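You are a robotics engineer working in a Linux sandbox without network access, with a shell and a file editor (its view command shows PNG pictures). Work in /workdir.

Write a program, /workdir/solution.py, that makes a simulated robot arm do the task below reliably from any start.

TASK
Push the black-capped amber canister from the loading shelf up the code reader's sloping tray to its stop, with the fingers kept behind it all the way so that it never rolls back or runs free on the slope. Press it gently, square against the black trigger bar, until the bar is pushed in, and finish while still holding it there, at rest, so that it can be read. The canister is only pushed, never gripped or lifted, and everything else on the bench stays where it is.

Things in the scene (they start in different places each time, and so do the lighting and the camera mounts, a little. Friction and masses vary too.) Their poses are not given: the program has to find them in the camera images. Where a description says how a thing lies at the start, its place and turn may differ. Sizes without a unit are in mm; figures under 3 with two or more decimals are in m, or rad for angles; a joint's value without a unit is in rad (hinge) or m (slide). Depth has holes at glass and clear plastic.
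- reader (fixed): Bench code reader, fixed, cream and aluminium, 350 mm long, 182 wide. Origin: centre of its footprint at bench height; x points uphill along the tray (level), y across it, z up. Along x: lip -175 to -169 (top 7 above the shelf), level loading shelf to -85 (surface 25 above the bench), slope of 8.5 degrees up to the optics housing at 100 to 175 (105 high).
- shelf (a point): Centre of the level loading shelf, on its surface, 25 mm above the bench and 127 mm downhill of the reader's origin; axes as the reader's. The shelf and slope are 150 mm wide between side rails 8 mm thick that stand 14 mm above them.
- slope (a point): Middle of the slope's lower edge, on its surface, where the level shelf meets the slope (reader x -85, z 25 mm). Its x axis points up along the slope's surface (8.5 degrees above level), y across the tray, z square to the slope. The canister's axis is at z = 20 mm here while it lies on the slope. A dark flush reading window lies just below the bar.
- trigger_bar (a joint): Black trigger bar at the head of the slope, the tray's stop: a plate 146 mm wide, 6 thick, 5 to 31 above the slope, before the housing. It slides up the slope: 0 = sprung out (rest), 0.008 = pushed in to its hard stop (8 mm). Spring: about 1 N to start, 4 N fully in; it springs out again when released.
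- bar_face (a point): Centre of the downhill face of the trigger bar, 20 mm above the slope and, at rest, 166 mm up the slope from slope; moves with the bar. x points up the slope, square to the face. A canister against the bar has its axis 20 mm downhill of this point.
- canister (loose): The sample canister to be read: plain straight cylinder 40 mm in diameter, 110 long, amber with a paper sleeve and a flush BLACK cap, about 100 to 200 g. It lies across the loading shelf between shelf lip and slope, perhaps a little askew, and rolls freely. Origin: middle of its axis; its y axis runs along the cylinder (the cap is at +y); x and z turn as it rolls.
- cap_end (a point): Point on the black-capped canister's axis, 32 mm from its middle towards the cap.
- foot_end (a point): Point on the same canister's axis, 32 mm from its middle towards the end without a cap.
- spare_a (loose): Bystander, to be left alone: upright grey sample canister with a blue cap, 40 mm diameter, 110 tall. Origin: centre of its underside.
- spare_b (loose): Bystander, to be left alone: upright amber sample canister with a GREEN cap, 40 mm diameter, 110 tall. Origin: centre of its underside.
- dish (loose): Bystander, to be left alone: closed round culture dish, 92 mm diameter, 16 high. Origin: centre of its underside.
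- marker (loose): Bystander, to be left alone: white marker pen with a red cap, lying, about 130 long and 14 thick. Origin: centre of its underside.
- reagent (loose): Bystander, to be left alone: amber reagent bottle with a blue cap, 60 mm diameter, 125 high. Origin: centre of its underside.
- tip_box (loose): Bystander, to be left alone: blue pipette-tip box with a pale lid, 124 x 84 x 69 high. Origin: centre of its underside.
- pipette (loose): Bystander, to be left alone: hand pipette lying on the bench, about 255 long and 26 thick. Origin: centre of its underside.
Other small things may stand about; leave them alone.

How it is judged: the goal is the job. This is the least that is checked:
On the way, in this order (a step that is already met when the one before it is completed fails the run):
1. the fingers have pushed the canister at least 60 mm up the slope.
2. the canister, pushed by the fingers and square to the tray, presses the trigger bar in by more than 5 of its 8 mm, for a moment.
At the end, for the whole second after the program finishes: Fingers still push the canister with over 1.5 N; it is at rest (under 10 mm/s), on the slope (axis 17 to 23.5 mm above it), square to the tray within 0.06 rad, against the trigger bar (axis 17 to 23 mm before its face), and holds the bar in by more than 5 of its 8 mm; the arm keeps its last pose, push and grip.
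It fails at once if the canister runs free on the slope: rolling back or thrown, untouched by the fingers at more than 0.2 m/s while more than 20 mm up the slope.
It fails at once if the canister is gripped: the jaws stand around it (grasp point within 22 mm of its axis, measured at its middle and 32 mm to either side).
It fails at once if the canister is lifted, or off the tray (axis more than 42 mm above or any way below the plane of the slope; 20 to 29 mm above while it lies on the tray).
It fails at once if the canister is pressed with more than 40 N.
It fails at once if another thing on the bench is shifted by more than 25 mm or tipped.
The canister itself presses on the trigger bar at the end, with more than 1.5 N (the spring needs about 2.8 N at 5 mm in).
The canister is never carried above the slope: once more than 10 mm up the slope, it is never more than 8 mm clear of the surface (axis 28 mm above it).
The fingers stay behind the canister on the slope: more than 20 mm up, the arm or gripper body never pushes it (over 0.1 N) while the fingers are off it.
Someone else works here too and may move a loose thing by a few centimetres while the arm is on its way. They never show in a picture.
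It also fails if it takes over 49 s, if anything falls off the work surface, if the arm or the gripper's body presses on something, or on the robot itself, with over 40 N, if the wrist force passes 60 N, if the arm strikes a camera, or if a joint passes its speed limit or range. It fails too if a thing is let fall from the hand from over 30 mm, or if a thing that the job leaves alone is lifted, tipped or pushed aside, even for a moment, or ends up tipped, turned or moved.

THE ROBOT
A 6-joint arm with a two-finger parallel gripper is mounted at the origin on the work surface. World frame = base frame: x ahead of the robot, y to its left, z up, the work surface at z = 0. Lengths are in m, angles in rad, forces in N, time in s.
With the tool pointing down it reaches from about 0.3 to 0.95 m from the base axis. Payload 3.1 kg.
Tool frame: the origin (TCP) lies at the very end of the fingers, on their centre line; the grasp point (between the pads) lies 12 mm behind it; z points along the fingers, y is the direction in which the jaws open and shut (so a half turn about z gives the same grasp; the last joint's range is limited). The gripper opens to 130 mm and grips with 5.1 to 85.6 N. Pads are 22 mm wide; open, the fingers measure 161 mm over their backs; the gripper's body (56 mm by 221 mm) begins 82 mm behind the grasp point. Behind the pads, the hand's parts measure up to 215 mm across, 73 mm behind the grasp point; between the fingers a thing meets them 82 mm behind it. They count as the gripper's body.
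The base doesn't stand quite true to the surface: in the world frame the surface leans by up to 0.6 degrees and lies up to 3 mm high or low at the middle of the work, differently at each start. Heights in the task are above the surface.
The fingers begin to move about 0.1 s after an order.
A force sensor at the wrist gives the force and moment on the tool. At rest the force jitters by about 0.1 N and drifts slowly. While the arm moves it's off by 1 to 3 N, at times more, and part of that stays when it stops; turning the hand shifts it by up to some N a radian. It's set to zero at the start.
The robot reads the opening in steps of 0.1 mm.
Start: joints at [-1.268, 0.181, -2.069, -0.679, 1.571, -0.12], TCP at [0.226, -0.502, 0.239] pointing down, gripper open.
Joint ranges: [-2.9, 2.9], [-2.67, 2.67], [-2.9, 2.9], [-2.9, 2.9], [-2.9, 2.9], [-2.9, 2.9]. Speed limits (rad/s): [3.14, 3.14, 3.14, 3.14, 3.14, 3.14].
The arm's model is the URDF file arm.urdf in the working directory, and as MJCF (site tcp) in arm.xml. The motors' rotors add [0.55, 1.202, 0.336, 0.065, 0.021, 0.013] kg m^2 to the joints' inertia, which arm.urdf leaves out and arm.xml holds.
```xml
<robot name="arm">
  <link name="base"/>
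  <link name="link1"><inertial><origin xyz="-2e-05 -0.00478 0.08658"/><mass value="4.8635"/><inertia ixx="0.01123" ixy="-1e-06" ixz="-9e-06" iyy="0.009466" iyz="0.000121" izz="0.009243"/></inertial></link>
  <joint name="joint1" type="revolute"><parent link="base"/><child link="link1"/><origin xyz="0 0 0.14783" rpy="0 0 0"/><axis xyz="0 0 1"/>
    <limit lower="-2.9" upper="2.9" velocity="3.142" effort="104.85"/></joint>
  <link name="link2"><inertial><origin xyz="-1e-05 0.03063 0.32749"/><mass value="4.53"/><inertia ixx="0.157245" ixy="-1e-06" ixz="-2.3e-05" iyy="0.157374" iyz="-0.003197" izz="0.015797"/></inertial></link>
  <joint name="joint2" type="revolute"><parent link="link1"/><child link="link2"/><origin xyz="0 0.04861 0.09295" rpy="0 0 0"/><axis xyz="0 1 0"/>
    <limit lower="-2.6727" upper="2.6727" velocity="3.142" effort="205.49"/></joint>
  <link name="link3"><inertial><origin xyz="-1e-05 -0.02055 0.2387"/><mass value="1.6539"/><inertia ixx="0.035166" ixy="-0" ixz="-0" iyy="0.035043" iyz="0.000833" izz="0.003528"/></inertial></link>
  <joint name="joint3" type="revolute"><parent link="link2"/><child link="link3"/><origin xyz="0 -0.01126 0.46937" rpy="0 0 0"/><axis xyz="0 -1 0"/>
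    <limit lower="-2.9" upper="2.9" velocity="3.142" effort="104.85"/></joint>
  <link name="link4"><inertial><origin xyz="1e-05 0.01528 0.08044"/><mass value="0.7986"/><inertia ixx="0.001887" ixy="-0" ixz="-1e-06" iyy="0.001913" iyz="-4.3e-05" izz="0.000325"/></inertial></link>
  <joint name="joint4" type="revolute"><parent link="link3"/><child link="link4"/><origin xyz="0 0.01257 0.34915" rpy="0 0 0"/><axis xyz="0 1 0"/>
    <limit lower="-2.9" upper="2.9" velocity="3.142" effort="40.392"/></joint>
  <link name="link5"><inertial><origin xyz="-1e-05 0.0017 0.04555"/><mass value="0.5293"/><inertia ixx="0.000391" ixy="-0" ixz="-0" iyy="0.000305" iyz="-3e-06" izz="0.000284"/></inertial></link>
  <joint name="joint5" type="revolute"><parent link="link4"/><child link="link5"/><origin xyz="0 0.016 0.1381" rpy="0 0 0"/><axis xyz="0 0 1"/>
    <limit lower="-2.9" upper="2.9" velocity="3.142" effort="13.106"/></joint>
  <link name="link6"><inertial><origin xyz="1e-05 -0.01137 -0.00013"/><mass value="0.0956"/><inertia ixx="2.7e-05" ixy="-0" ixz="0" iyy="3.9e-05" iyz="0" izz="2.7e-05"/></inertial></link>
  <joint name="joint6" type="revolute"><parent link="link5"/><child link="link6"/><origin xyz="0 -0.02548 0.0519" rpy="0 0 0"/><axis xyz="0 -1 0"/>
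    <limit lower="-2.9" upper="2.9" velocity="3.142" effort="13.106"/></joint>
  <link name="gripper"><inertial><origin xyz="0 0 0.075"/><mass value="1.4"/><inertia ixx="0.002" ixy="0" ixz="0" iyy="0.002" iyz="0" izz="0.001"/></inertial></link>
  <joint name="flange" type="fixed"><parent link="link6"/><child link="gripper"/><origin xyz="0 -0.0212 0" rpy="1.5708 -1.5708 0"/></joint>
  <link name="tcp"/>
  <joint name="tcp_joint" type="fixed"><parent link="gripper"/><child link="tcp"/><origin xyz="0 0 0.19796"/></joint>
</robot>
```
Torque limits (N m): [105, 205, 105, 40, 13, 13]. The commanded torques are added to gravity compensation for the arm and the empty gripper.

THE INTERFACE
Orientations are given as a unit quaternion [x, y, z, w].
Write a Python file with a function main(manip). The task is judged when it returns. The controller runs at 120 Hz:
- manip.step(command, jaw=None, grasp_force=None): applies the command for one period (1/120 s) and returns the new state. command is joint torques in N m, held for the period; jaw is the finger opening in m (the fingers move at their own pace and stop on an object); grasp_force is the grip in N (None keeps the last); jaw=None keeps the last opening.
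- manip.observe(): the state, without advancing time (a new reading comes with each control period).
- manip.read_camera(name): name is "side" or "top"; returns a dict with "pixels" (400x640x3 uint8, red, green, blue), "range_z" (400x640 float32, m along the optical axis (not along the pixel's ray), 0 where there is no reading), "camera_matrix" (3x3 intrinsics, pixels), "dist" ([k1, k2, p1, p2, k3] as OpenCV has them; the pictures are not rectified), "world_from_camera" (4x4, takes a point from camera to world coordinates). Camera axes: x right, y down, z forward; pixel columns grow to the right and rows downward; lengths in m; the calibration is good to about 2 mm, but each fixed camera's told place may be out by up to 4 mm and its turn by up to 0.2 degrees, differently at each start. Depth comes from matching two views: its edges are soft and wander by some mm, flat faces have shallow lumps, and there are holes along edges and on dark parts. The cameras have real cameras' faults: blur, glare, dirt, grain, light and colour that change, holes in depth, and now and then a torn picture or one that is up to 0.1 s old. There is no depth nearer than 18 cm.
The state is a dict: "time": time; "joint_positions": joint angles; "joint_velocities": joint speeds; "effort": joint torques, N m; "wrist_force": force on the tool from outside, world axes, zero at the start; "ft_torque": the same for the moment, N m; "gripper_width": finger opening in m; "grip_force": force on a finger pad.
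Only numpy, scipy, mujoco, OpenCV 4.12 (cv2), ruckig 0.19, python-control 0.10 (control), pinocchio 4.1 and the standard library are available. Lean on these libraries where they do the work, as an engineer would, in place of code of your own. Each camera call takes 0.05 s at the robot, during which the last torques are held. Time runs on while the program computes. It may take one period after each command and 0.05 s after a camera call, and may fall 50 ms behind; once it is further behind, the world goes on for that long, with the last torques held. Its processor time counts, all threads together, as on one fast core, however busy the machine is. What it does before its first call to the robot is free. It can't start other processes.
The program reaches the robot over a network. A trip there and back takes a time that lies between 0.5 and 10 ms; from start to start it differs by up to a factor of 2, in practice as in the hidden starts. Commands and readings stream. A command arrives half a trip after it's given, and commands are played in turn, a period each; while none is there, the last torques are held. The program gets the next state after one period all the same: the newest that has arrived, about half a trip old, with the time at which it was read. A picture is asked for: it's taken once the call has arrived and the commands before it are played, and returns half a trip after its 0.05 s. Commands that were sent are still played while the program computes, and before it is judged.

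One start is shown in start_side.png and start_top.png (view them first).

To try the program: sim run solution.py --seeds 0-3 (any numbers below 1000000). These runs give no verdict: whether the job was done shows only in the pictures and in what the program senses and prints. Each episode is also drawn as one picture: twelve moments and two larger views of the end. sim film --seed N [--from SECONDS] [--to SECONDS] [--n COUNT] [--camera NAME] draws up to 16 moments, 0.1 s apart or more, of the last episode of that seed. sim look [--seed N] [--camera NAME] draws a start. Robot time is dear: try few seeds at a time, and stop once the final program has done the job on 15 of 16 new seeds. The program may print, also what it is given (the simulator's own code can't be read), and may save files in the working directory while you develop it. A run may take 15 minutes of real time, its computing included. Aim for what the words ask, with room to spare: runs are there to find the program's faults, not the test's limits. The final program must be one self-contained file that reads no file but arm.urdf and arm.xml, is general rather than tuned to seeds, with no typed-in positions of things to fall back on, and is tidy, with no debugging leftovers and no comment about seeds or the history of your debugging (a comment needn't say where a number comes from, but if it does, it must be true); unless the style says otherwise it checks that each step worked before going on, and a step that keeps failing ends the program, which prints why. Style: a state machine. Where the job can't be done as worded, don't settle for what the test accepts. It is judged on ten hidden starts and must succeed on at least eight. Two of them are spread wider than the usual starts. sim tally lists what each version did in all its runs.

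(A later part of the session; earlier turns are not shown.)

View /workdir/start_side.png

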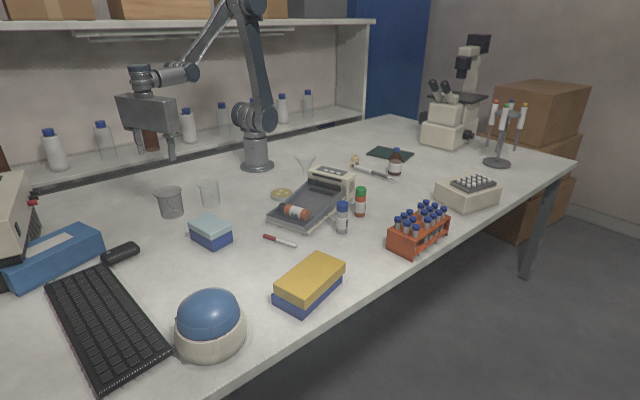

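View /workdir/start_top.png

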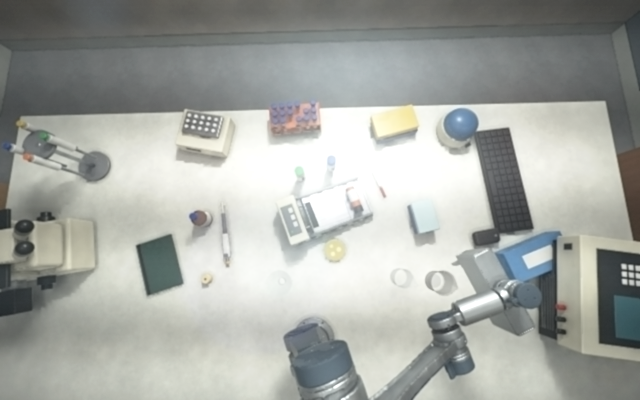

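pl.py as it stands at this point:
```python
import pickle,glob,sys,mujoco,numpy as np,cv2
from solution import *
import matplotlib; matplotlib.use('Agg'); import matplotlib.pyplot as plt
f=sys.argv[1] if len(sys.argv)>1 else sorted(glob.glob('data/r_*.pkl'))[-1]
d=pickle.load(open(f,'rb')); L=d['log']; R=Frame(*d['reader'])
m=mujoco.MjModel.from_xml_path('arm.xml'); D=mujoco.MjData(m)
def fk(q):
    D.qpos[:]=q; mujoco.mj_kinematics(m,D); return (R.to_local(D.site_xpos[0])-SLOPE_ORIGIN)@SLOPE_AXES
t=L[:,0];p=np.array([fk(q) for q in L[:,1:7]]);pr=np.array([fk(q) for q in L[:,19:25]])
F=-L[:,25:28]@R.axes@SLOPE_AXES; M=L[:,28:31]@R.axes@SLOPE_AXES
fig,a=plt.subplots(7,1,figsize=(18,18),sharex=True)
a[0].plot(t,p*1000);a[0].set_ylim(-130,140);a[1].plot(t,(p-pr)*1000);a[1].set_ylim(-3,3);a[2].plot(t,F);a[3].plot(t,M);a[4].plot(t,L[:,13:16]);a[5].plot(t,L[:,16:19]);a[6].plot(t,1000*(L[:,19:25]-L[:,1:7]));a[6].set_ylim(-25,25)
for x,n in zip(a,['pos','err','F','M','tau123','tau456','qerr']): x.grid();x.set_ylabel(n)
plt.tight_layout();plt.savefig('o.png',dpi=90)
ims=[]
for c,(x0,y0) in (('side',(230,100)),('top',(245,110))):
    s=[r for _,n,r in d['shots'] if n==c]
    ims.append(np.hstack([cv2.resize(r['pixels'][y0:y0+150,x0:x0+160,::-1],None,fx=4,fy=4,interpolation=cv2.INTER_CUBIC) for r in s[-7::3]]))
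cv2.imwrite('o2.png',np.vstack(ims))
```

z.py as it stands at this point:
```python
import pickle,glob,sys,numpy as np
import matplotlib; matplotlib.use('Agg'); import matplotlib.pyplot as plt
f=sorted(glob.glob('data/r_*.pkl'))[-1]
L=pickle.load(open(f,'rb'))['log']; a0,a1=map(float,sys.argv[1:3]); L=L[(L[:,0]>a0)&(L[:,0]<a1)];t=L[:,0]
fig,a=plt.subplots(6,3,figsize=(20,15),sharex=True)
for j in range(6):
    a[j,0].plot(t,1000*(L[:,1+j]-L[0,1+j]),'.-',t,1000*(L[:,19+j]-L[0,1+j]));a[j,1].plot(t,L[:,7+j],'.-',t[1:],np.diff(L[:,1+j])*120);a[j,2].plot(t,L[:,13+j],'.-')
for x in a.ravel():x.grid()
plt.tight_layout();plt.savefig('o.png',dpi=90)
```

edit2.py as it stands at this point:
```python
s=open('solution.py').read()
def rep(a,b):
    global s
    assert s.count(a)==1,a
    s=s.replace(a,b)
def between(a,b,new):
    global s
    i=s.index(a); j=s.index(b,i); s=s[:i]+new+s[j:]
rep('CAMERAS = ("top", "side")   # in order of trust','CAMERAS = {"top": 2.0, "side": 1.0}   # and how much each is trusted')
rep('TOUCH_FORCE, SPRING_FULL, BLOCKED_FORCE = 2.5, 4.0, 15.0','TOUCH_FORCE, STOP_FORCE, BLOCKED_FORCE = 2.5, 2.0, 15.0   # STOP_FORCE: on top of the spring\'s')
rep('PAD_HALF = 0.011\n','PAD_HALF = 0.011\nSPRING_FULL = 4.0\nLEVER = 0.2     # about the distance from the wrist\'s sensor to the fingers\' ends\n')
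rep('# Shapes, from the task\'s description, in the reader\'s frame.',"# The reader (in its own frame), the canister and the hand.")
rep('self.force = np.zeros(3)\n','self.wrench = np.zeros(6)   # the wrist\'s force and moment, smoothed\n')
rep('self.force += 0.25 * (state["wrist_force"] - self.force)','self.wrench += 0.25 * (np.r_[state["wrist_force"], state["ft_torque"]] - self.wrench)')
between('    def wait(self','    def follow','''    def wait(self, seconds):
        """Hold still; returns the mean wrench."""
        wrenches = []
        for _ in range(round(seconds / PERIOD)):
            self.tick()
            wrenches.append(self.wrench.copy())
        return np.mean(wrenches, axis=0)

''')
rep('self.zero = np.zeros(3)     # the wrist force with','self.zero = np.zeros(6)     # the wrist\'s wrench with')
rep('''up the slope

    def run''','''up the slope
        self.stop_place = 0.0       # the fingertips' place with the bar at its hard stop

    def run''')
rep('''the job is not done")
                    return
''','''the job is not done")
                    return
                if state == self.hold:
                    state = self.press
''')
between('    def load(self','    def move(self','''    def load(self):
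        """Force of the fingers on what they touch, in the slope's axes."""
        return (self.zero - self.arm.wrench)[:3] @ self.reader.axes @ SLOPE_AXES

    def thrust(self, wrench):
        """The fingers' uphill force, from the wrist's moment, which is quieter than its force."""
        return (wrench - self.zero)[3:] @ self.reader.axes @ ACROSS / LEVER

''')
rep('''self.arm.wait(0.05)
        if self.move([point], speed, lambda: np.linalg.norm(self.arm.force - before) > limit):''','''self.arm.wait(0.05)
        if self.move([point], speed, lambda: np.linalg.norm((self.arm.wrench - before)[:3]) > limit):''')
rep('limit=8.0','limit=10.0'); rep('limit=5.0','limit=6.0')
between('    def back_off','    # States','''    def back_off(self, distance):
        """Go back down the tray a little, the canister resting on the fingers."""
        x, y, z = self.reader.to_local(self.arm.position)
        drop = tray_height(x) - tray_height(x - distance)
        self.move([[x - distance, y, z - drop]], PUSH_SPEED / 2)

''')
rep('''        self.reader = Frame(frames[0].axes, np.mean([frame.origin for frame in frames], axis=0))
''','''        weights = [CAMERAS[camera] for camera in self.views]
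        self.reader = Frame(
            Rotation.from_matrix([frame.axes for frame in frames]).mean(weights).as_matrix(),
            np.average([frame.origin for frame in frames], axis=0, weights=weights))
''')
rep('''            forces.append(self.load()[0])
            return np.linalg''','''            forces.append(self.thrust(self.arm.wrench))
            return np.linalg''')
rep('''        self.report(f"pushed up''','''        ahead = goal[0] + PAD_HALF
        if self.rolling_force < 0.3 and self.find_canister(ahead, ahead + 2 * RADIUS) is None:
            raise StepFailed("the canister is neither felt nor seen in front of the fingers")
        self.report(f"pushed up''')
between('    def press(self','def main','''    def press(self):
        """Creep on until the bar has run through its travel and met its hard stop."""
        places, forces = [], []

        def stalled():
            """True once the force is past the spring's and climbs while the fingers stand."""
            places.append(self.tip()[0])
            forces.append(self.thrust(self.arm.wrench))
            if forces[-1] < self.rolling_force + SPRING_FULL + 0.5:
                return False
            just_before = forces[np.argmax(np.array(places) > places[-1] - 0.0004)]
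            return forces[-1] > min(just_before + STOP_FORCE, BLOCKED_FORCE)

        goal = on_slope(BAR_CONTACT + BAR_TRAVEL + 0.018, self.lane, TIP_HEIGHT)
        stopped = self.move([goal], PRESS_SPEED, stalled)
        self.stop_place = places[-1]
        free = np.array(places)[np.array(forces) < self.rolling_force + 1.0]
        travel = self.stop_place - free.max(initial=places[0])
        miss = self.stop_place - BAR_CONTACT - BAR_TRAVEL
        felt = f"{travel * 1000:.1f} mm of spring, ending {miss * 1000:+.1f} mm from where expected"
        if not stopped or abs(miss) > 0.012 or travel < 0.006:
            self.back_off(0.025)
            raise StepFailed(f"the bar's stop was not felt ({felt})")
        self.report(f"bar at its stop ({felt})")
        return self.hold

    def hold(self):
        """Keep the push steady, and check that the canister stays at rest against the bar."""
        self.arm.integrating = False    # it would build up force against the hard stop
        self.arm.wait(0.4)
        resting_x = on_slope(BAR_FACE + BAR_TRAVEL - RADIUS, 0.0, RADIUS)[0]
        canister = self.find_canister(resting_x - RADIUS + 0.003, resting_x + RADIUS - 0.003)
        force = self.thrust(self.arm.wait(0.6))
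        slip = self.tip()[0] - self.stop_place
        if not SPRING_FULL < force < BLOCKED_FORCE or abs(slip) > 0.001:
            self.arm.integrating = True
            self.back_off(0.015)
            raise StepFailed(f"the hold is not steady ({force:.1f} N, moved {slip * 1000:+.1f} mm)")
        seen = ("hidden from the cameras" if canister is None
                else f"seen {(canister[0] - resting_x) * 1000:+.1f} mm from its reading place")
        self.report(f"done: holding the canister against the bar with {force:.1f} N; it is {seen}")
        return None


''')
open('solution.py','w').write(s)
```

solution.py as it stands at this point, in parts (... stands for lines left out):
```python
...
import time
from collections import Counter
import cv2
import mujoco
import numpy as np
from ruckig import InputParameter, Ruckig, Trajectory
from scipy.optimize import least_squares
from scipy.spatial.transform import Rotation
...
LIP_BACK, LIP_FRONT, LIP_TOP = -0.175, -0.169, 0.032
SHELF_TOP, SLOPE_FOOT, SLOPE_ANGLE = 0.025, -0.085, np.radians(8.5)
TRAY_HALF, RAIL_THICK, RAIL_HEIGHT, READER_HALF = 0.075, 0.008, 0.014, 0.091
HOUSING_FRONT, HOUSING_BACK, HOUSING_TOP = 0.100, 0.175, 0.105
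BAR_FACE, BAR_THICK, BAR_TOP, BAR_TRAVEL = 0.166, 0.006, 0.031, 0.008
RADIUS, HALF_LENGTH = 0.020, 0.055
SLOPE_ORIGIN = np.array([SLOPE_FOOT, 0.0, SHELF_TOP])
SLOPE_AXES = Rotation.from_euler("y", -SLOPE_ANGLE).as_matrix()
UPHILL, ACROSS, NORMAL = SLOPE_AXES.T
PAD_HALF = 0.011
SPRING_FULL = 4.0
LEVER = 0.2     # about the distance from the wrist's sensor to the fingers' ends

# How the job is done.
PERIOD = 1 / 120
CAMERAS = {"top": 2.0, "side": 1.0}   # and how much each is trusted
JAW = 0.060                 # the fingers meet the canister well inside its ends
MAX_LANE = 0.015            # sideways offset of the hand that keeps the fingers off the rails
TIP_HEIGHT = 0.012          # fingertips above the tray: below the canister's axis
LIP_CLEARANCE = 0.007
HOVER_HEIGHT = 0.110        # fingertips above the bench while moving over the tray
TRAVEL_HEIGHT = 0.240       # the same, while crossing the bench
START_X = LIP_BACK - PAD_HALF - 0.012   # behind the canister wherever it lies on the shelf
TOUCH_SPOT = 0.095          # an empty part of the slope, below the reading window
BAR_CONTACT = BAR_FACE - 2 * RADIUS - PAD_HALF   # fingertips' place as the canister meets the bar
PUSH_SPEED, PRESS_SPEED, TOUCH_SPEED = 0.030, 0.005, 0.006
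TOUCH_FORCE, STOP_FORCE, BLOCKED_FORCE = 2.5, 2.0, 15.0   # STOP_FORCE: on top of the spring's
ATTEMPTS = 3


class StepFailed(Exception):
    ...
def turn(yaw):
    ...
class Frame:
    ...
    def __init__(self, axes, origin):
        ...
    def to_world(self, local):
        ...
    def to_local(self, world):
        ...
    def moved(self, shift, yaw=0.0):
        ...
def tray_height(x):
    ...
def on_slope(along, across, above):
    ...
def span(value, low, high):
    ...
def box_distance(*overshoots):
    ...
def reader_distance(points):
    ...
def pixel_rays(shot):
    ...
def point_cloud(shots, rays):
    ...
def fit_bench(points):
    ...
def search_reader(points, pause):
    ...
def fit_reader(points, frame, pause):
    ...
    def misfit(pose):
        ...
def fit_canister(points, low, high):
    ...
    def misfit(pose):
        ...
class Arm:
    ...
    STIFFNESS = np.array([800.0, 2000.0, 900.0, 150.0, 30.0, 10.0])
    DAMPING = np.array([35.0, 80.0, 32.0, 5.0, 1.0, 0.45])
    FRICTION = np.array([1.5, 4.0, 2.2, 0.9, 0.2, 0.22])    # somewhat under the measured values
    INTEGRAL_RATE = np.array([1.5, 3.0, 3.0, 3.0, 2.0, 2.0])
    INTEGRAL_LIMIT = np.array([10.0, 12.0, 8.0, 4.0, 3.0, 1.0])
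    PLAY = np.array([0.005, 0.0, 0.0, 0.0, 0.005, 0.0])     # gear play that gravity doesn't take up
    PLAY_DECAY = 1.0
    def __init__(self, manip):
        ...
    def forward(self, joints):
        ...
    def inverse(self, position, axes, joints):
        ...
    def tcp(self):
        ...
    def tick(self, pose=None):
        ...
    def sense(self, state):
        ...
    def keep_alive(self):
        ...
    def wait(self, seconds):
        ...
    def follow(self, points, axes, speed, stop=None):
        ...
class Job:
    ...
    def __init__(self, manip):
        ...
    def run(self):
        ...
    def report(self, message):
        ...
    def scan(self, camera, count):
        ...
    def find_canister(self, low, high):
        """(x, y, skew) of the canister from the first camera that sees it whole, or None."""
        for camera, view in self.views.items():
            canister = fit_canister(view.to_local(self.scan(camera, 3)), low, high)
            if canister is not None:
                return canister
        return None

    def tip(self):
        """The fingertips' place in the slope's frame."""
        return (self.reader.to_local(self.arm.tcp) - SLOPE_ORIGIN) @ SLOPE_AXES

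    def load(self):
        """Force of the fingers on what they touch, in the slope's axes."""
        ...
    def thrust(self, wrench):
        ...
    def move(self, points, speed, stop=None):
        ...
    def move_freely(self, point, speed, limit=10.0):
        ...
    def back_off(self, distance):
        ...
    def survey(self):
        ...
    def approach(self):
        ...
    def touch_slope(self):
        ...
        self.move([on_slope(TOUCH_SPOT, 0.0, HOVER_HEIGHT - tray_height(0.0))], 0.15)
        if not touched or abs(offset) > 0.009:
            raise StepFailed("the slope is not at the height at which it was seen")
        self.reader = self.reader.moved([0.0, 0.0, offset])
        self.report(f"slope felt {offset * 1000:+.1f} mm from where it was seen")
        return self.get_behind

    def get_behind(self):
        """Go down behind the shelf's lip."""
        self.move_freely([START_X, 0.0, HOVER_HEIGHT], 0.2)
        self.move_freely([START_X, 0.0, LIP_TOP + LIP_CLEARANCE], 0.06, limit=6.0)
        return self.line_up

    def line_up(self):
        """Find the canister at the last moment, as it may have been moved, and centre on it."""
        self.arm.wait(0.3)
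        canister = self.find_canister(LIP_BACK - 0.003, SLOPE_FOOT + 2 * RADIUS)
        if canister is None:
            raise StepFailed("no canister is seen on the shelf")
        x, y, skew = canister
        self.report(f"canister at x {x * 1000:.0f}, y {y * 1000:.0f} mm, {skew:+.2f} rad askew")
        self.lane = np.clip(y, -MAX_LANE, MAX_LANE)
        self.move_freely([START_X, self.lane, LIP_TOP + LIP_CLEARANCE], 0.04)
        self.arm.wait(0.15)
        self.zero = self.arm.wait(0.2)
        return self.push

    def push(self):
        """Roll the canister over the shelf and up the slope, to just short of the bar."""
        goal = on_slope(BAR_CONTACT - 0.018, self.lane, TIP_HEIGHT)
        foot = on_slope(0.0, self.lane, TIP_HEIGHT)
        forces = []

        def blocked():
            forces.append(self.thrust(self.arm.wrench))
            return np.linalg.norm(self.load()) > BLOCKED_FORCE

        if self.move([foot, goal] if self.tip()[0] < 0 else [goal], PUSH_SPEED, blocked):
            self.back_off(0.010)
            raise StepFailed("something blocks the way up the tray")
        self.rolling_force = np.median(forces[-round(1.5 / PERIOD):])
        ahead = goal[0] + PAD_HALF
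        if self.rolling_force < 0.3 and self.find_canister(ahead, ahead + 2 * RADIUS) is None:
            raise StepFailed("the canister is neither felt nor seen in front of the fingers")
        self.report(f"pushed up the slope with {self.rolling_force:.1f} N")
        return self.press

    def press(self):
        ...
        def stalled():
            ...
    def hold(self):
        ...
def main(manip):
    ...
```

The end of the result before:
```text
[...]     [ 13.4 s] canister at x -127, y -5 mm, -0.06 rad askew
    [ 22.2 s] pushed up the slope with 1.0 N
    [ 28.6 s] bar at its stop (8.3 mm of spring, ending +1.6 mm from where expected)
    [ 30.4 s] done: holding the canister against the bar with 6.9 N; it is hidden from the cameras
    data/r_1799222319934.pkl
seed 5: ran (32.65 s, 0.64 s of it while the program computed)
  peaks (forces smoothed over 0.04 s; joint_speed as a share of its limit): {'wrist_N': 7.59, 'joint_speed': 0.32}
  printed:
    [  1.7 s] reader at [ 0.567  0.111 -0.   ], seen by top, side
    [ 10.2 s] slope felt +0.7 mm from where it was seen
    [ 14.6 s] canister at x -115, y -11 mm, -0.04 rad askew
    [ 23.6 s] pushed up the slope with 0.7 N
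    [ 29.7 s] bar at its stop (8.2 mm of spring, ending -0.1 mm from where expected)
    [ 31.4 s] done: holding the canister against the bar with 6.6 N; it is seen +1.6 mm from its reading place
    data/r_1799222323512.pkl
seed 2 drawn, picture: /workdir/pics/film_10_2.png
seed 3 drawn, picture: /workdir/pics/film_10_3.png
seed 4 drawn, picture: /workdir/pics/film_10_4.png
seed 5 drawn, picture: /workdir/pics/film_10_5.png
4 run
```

```bash
cd /workdir; cat > pl2.py <<'E'
import pickle,glob,sys,mujoco,numpy as np,cv2
from solution import *
import matplotlib; matplotlib.use('Agg'); import matplotlib.pyplot as plt
fs=sorted(glob.glob('data/r_*.pkl'))[-int(sys.argv[1]):]
m=mujoco.MjModel.from_xml_path('arm.xml'); D=mujoco.MjData(m)
fig,A=plt.subplots(len(fs),3,figsize=(20,3.3*len(fs))); ims=[]
for f,a in zip(fs,A):
    d=pickle.load(open(f,'rb')); L=d['log']; R=Frame(*d['reader'])
    def fk(q):
        D.qpos[:]=q; mujoco.mj_kinematics(m,D); return R.to_local(D.site_xpos[0])
    t=L[:,0];p=np.array([fk(q) for q in L[:,1:7]]);pr=np.array([fk(q) for q in L[:,19:25]])
    F=-L[:,25:28]@R.axes@SLOPE_AXES; M=L[:,28:31]@R.axes@SLOPE_AXES
    a[0].plot(t,(p-pr)*1000);a[0].set_ylim(-5,5);a[0].set_title(f);a[1].plot(t,F,lw=.6);a[2].plot(t,M/.2,lw=.7)
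    for x in a:x.grid()
    V=Frame(*d['views']['top']); col=[]
    s=[r for _,n,r in d['shots'] if n=='top']
    for r,zz in ((s[0],.045),(s[-1],.068)):
        u,v=np.meshgrid(np.arange(-220,200,.9)/1000,np.arange(170,-170,-.9)/1000)
        P=V.to_world(np.dstack([u,v,0*u+zz]));T=r['world_from_camera'];c=(P-T[:3,3])@T[:3,:3]@r['camera_matrix'].T
        col.append(cv2.remap(r['pixels'][...,::-1].copy(),(c[...,0]/c[...,2]).astype('f4'),(c[...,1]/c[...,2]).astype('f4'),cv2.INTER_CUBIC))
    ims.append(np.vstack(col))
plt.tight_layout();plt.savefig('o.png',dpi=90);cv2.imwrite('o2.png',np.hstack(ims))
E
python3 pl2.py 4
```

View /workdir/o.png

View /workdir/o2.png

View /workdir/pics/film_10_2.png

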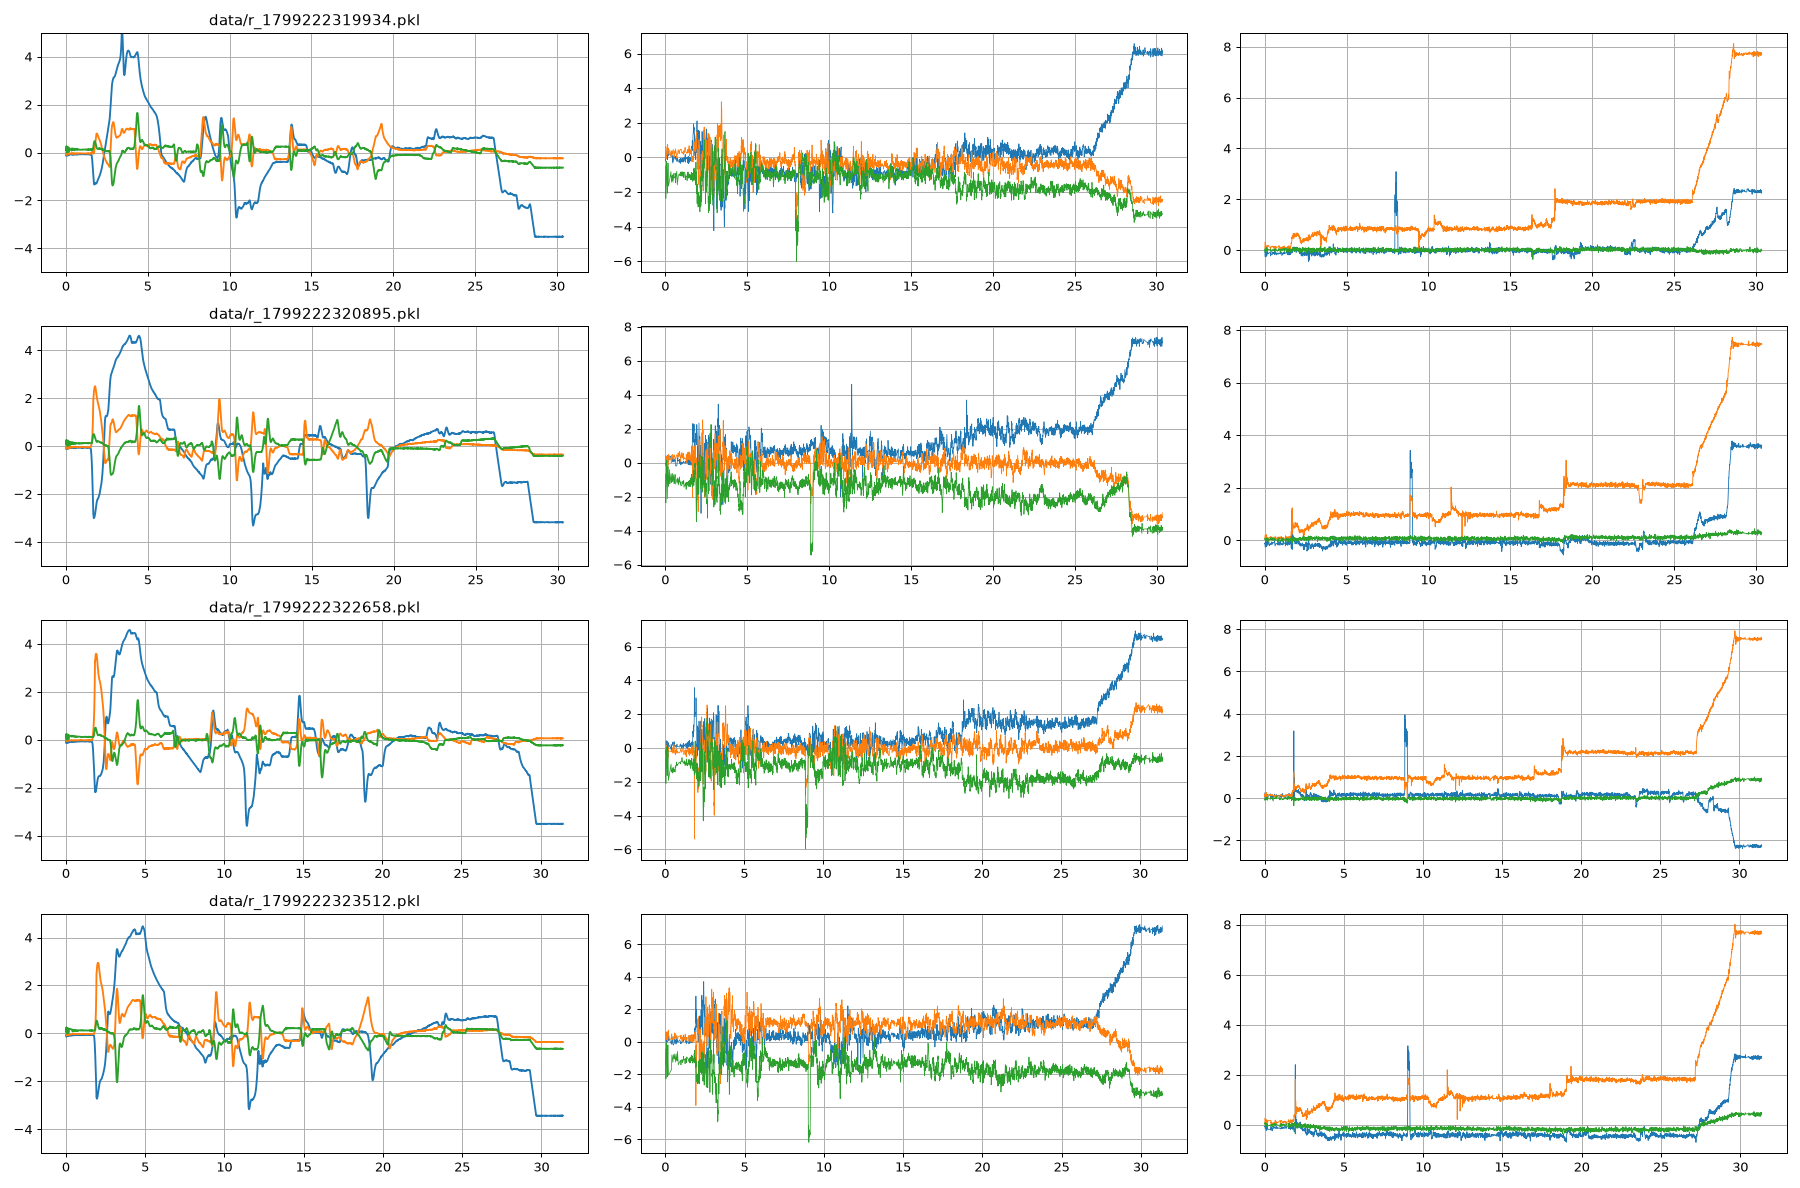

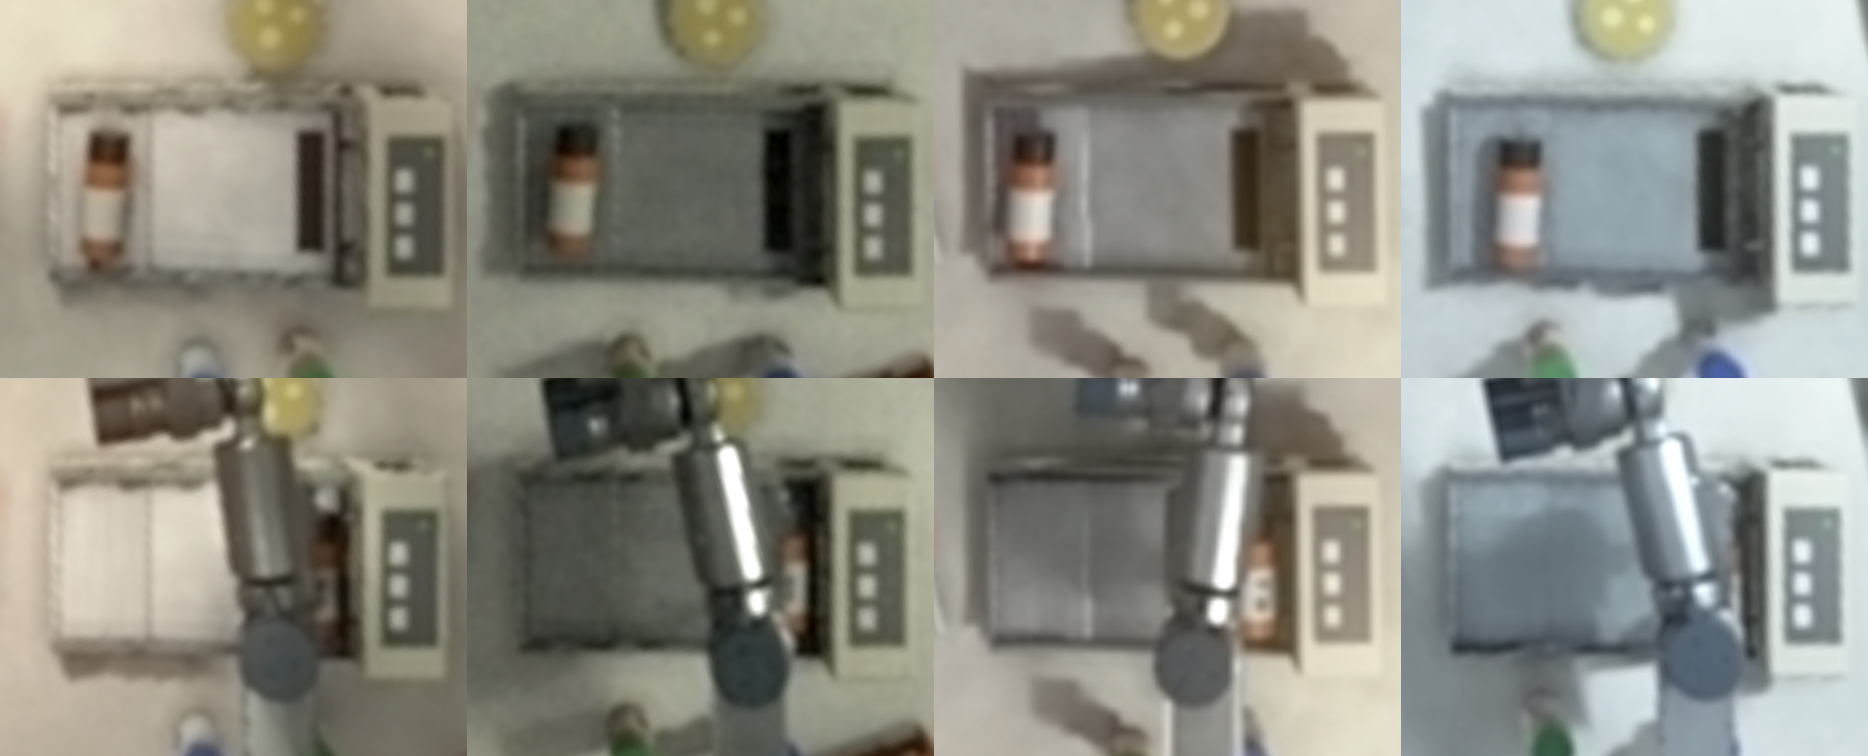

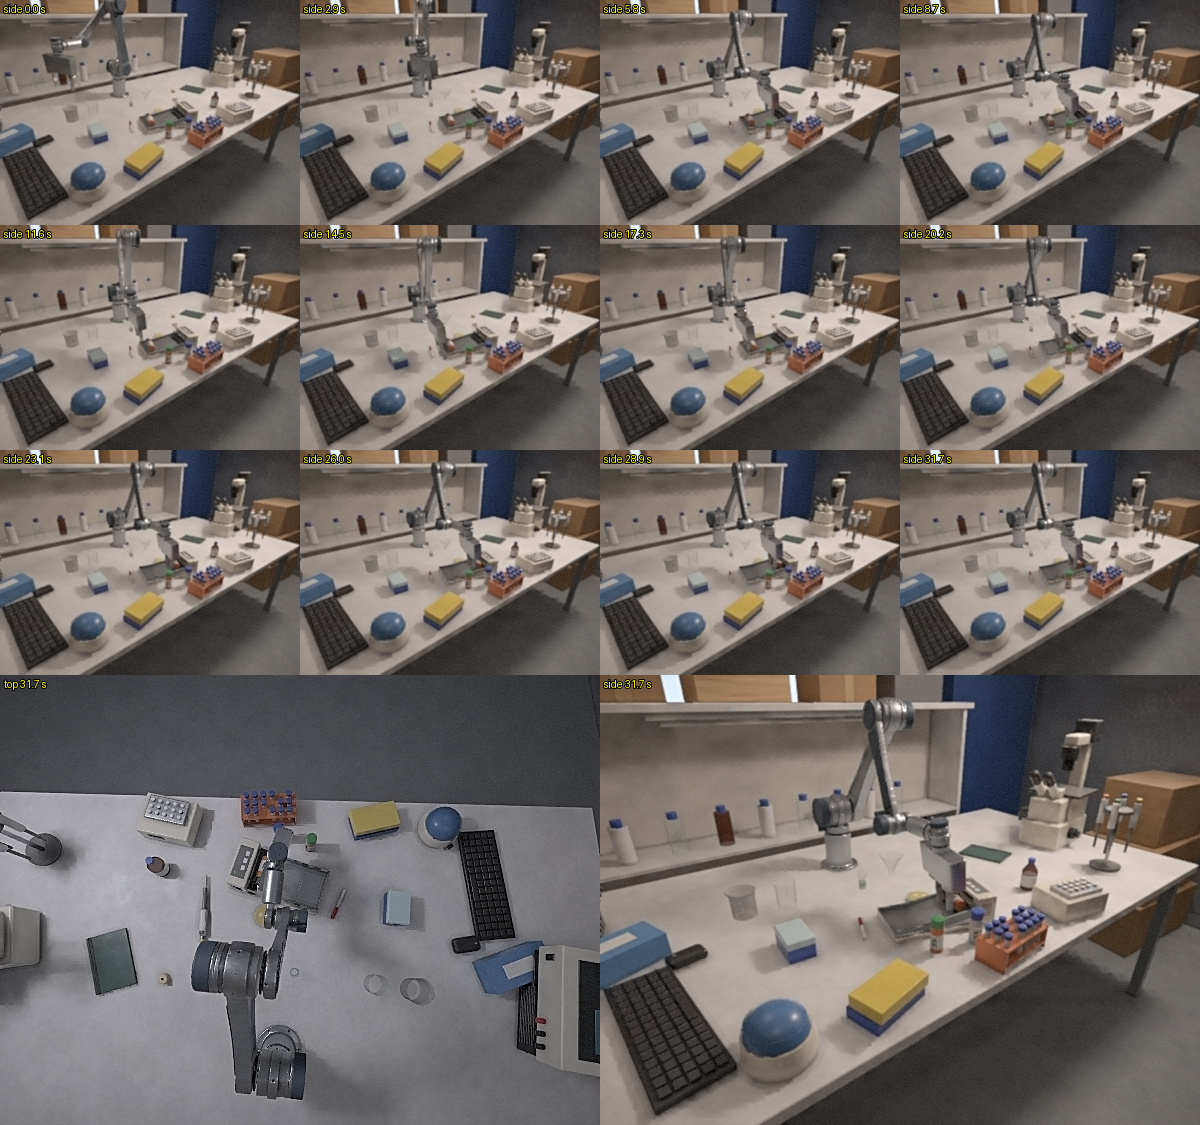

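```bash
cd /workdir; cat > edit3.py <<'E'
exec(open('edit2.py').read().split("rep('CAMERAS")[0])
between('    def get_behind','    def push(self','''    def get_behind(self):
        """Go down behind the lip, and only then find the canister, as it may have been moved."""
        self.move_freely([START_X, 0.0, HOVER_HEIGHT], 0.2)
        self.move_freely([START_X, 0.0, START_Z], 0.06, limit=6.0)
        return self.line_up if self.choose_lane() else self.stand_back

    def stand_back(self):
        """Take the hand out of the cameras' way and look for the canister again."""
        self.move_freely([START_X - 0.05, 0.0, TRAVEL_HEIGHT], 0.2)
        self.move_freely([START_X - 0.15, 0.0, TRAVEL_HEIGHT], 0.2)
        if not self.choose_lane():
            raise StepFailed("no canister is seen on the shelf")
        self.move_freely([START_X, self.lane, HOVER_HEIGHT], 0.2)
        return self.line_up

    def line_up(self):
        """Centre the fingers behind the canister, and zero the wrist's sensor."""
        self.move_freely([START_X, self.lane, START_Z], 0.06, limit=6.0)
        self.arm.wait(0.15)
        self.zero = self.arm.wait(0.2)
        return self.push

''')
rep('''    def tip(self):''','''    def choose_lane(self):
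        """Aim at the middle of the canister on the shelf. False if it isn't seen."""
        self.arm.wait(0.3)
        canister = self.find_canister(LIP_BACK - 0.003, SLOPE_FOOT + 2 * RADIUS)
        if canister is None:
            return False
        x, y, skew = canister
        self.report(f"canister at x {x * 1000:.0f}, y {y * 1000:.0f} mm, {skew:+.2f} rad askew")
        self.lane = np.clip(y, -MAX_LANE, MAX_LANE)
        return True

    def tip(self):''')
rep('LIP_CLEARANCE = 0.007\n','')
rep('TOUCH_SPOT = ','START_Z = LIP_TOP + 0.007   # clear of the lip\nTOUCH_SPOT = ')
rep('below the canister\'s axis','lower than the canister\'s axis')
open('solution.py','w').write(s)
E
python3 edit3.py
cat solution.py tail.py > dev.py; cat >> dev.py <<'E'
_cl=Job.choose_lane;_h=Job.hold;_n=Counter()
def choose_lane(s):
    _n['c']+=1
    r=_cl(s); return r and _n['c']>1
Job.choose_lane=choose_lane
def hold(s):
    _n['h']+=1
    if _n['h']==1: s.stop_place+=0.005
    return _h(s)
Job.hold=hold
E
sim run dev.py --seeds 6; python3 pl.py
cat > t3.py <<'E'
import pickle,glob
from solution import *
np.set_printoptions(precision=3,suppress=True)
for f in sorted(glob.glob('data/r_*.pkl')):
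    d=pickle.load(open(f,'rb'));out=[]
    for c in CAMERAS:
        V=Frame(*d['views'][c]); S=[r for t,n,r in d['shots'] if n==c and t<20]; ry=pixel_rays(S[0])
        out+=[c]+[fit_canister(V.to_local(point_cloud(s,ry)),-.178,-.045) for s in (S[:3],S[5:8]) if s]
    print(*out)
E
python3 t3.py
```

View /workdir/o.png

```text
seed 6: ran (46.04 s, 1.02 s of it while the program computed)
  peaks (forces smoothed over 0.04 s; joint_speed as a share of its limit): {'wrist_N': 9.68, 'joint_speed': 0.33}
  printed:
    [  1.5 s] reader at [0.507 0.08  0.004], seen by top, side
    [ 10.1 s] slope felt -0.8 mm from where it was seen
    [ 14.4 s] canister at x -119, y -0 mm, -0.00 rad askew
    [ 18.2 s] canister at x -118, y -1 mm, -0.04 rad askew
    [ 29.9 s] pushed up the slope with 1.0 N
    [ 35.9 s] bar at its stop (8.2 mm of spring, ending -0.5 mm from where expected)
    [ 39.4 s] hold failed: the hold is not steady (7.9 N, moved -5.0 mm)
    [ 42.8 s] bar at its stop (7.2 mm of spring, ending -0.5 mm from where expected)
    [ 44.7 s] done: holding the canister against the bar with 7.1 N; it is hidden from the cameras
    data/r_1799222443261.pkl
seed 6 drawn, picture: /workdir/pics/film_11_6.png
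1 run
top [-0.12   0.005  0.018] [-0.12   0.005 -0.02 ] side [-0.121  0.014 -0.021] [-0.121  0.012 -0.022]
top [-0.129 -0.003 -0.018] [-0.13  -0.002  0.042] side [-0.129  0.001 -0.023]
top [-0.126 -0.004 -0.07 ] [-0.127 -0.005 -0.061] side [-0.124  0.001 -0.085]
top [-0.125  0.001 -0.129] [-0.125  0.001 -0.16 ] side [-0.123  0.01  -0.094]
top [-0.133 -0.005 -0.078] [-0.132 -0.006 -0.082] side [-0.132  0.001 -0.136]
top [-0.115 -0.01  -0.046] [-0.115 -0.011 -0.041] side [-0.113 -0.005 -0.054]
top [-0.119 -0.001 -0.007] [-0.119 -0.    -0.003] side [-0.116  0.006 -0.1  ]
```

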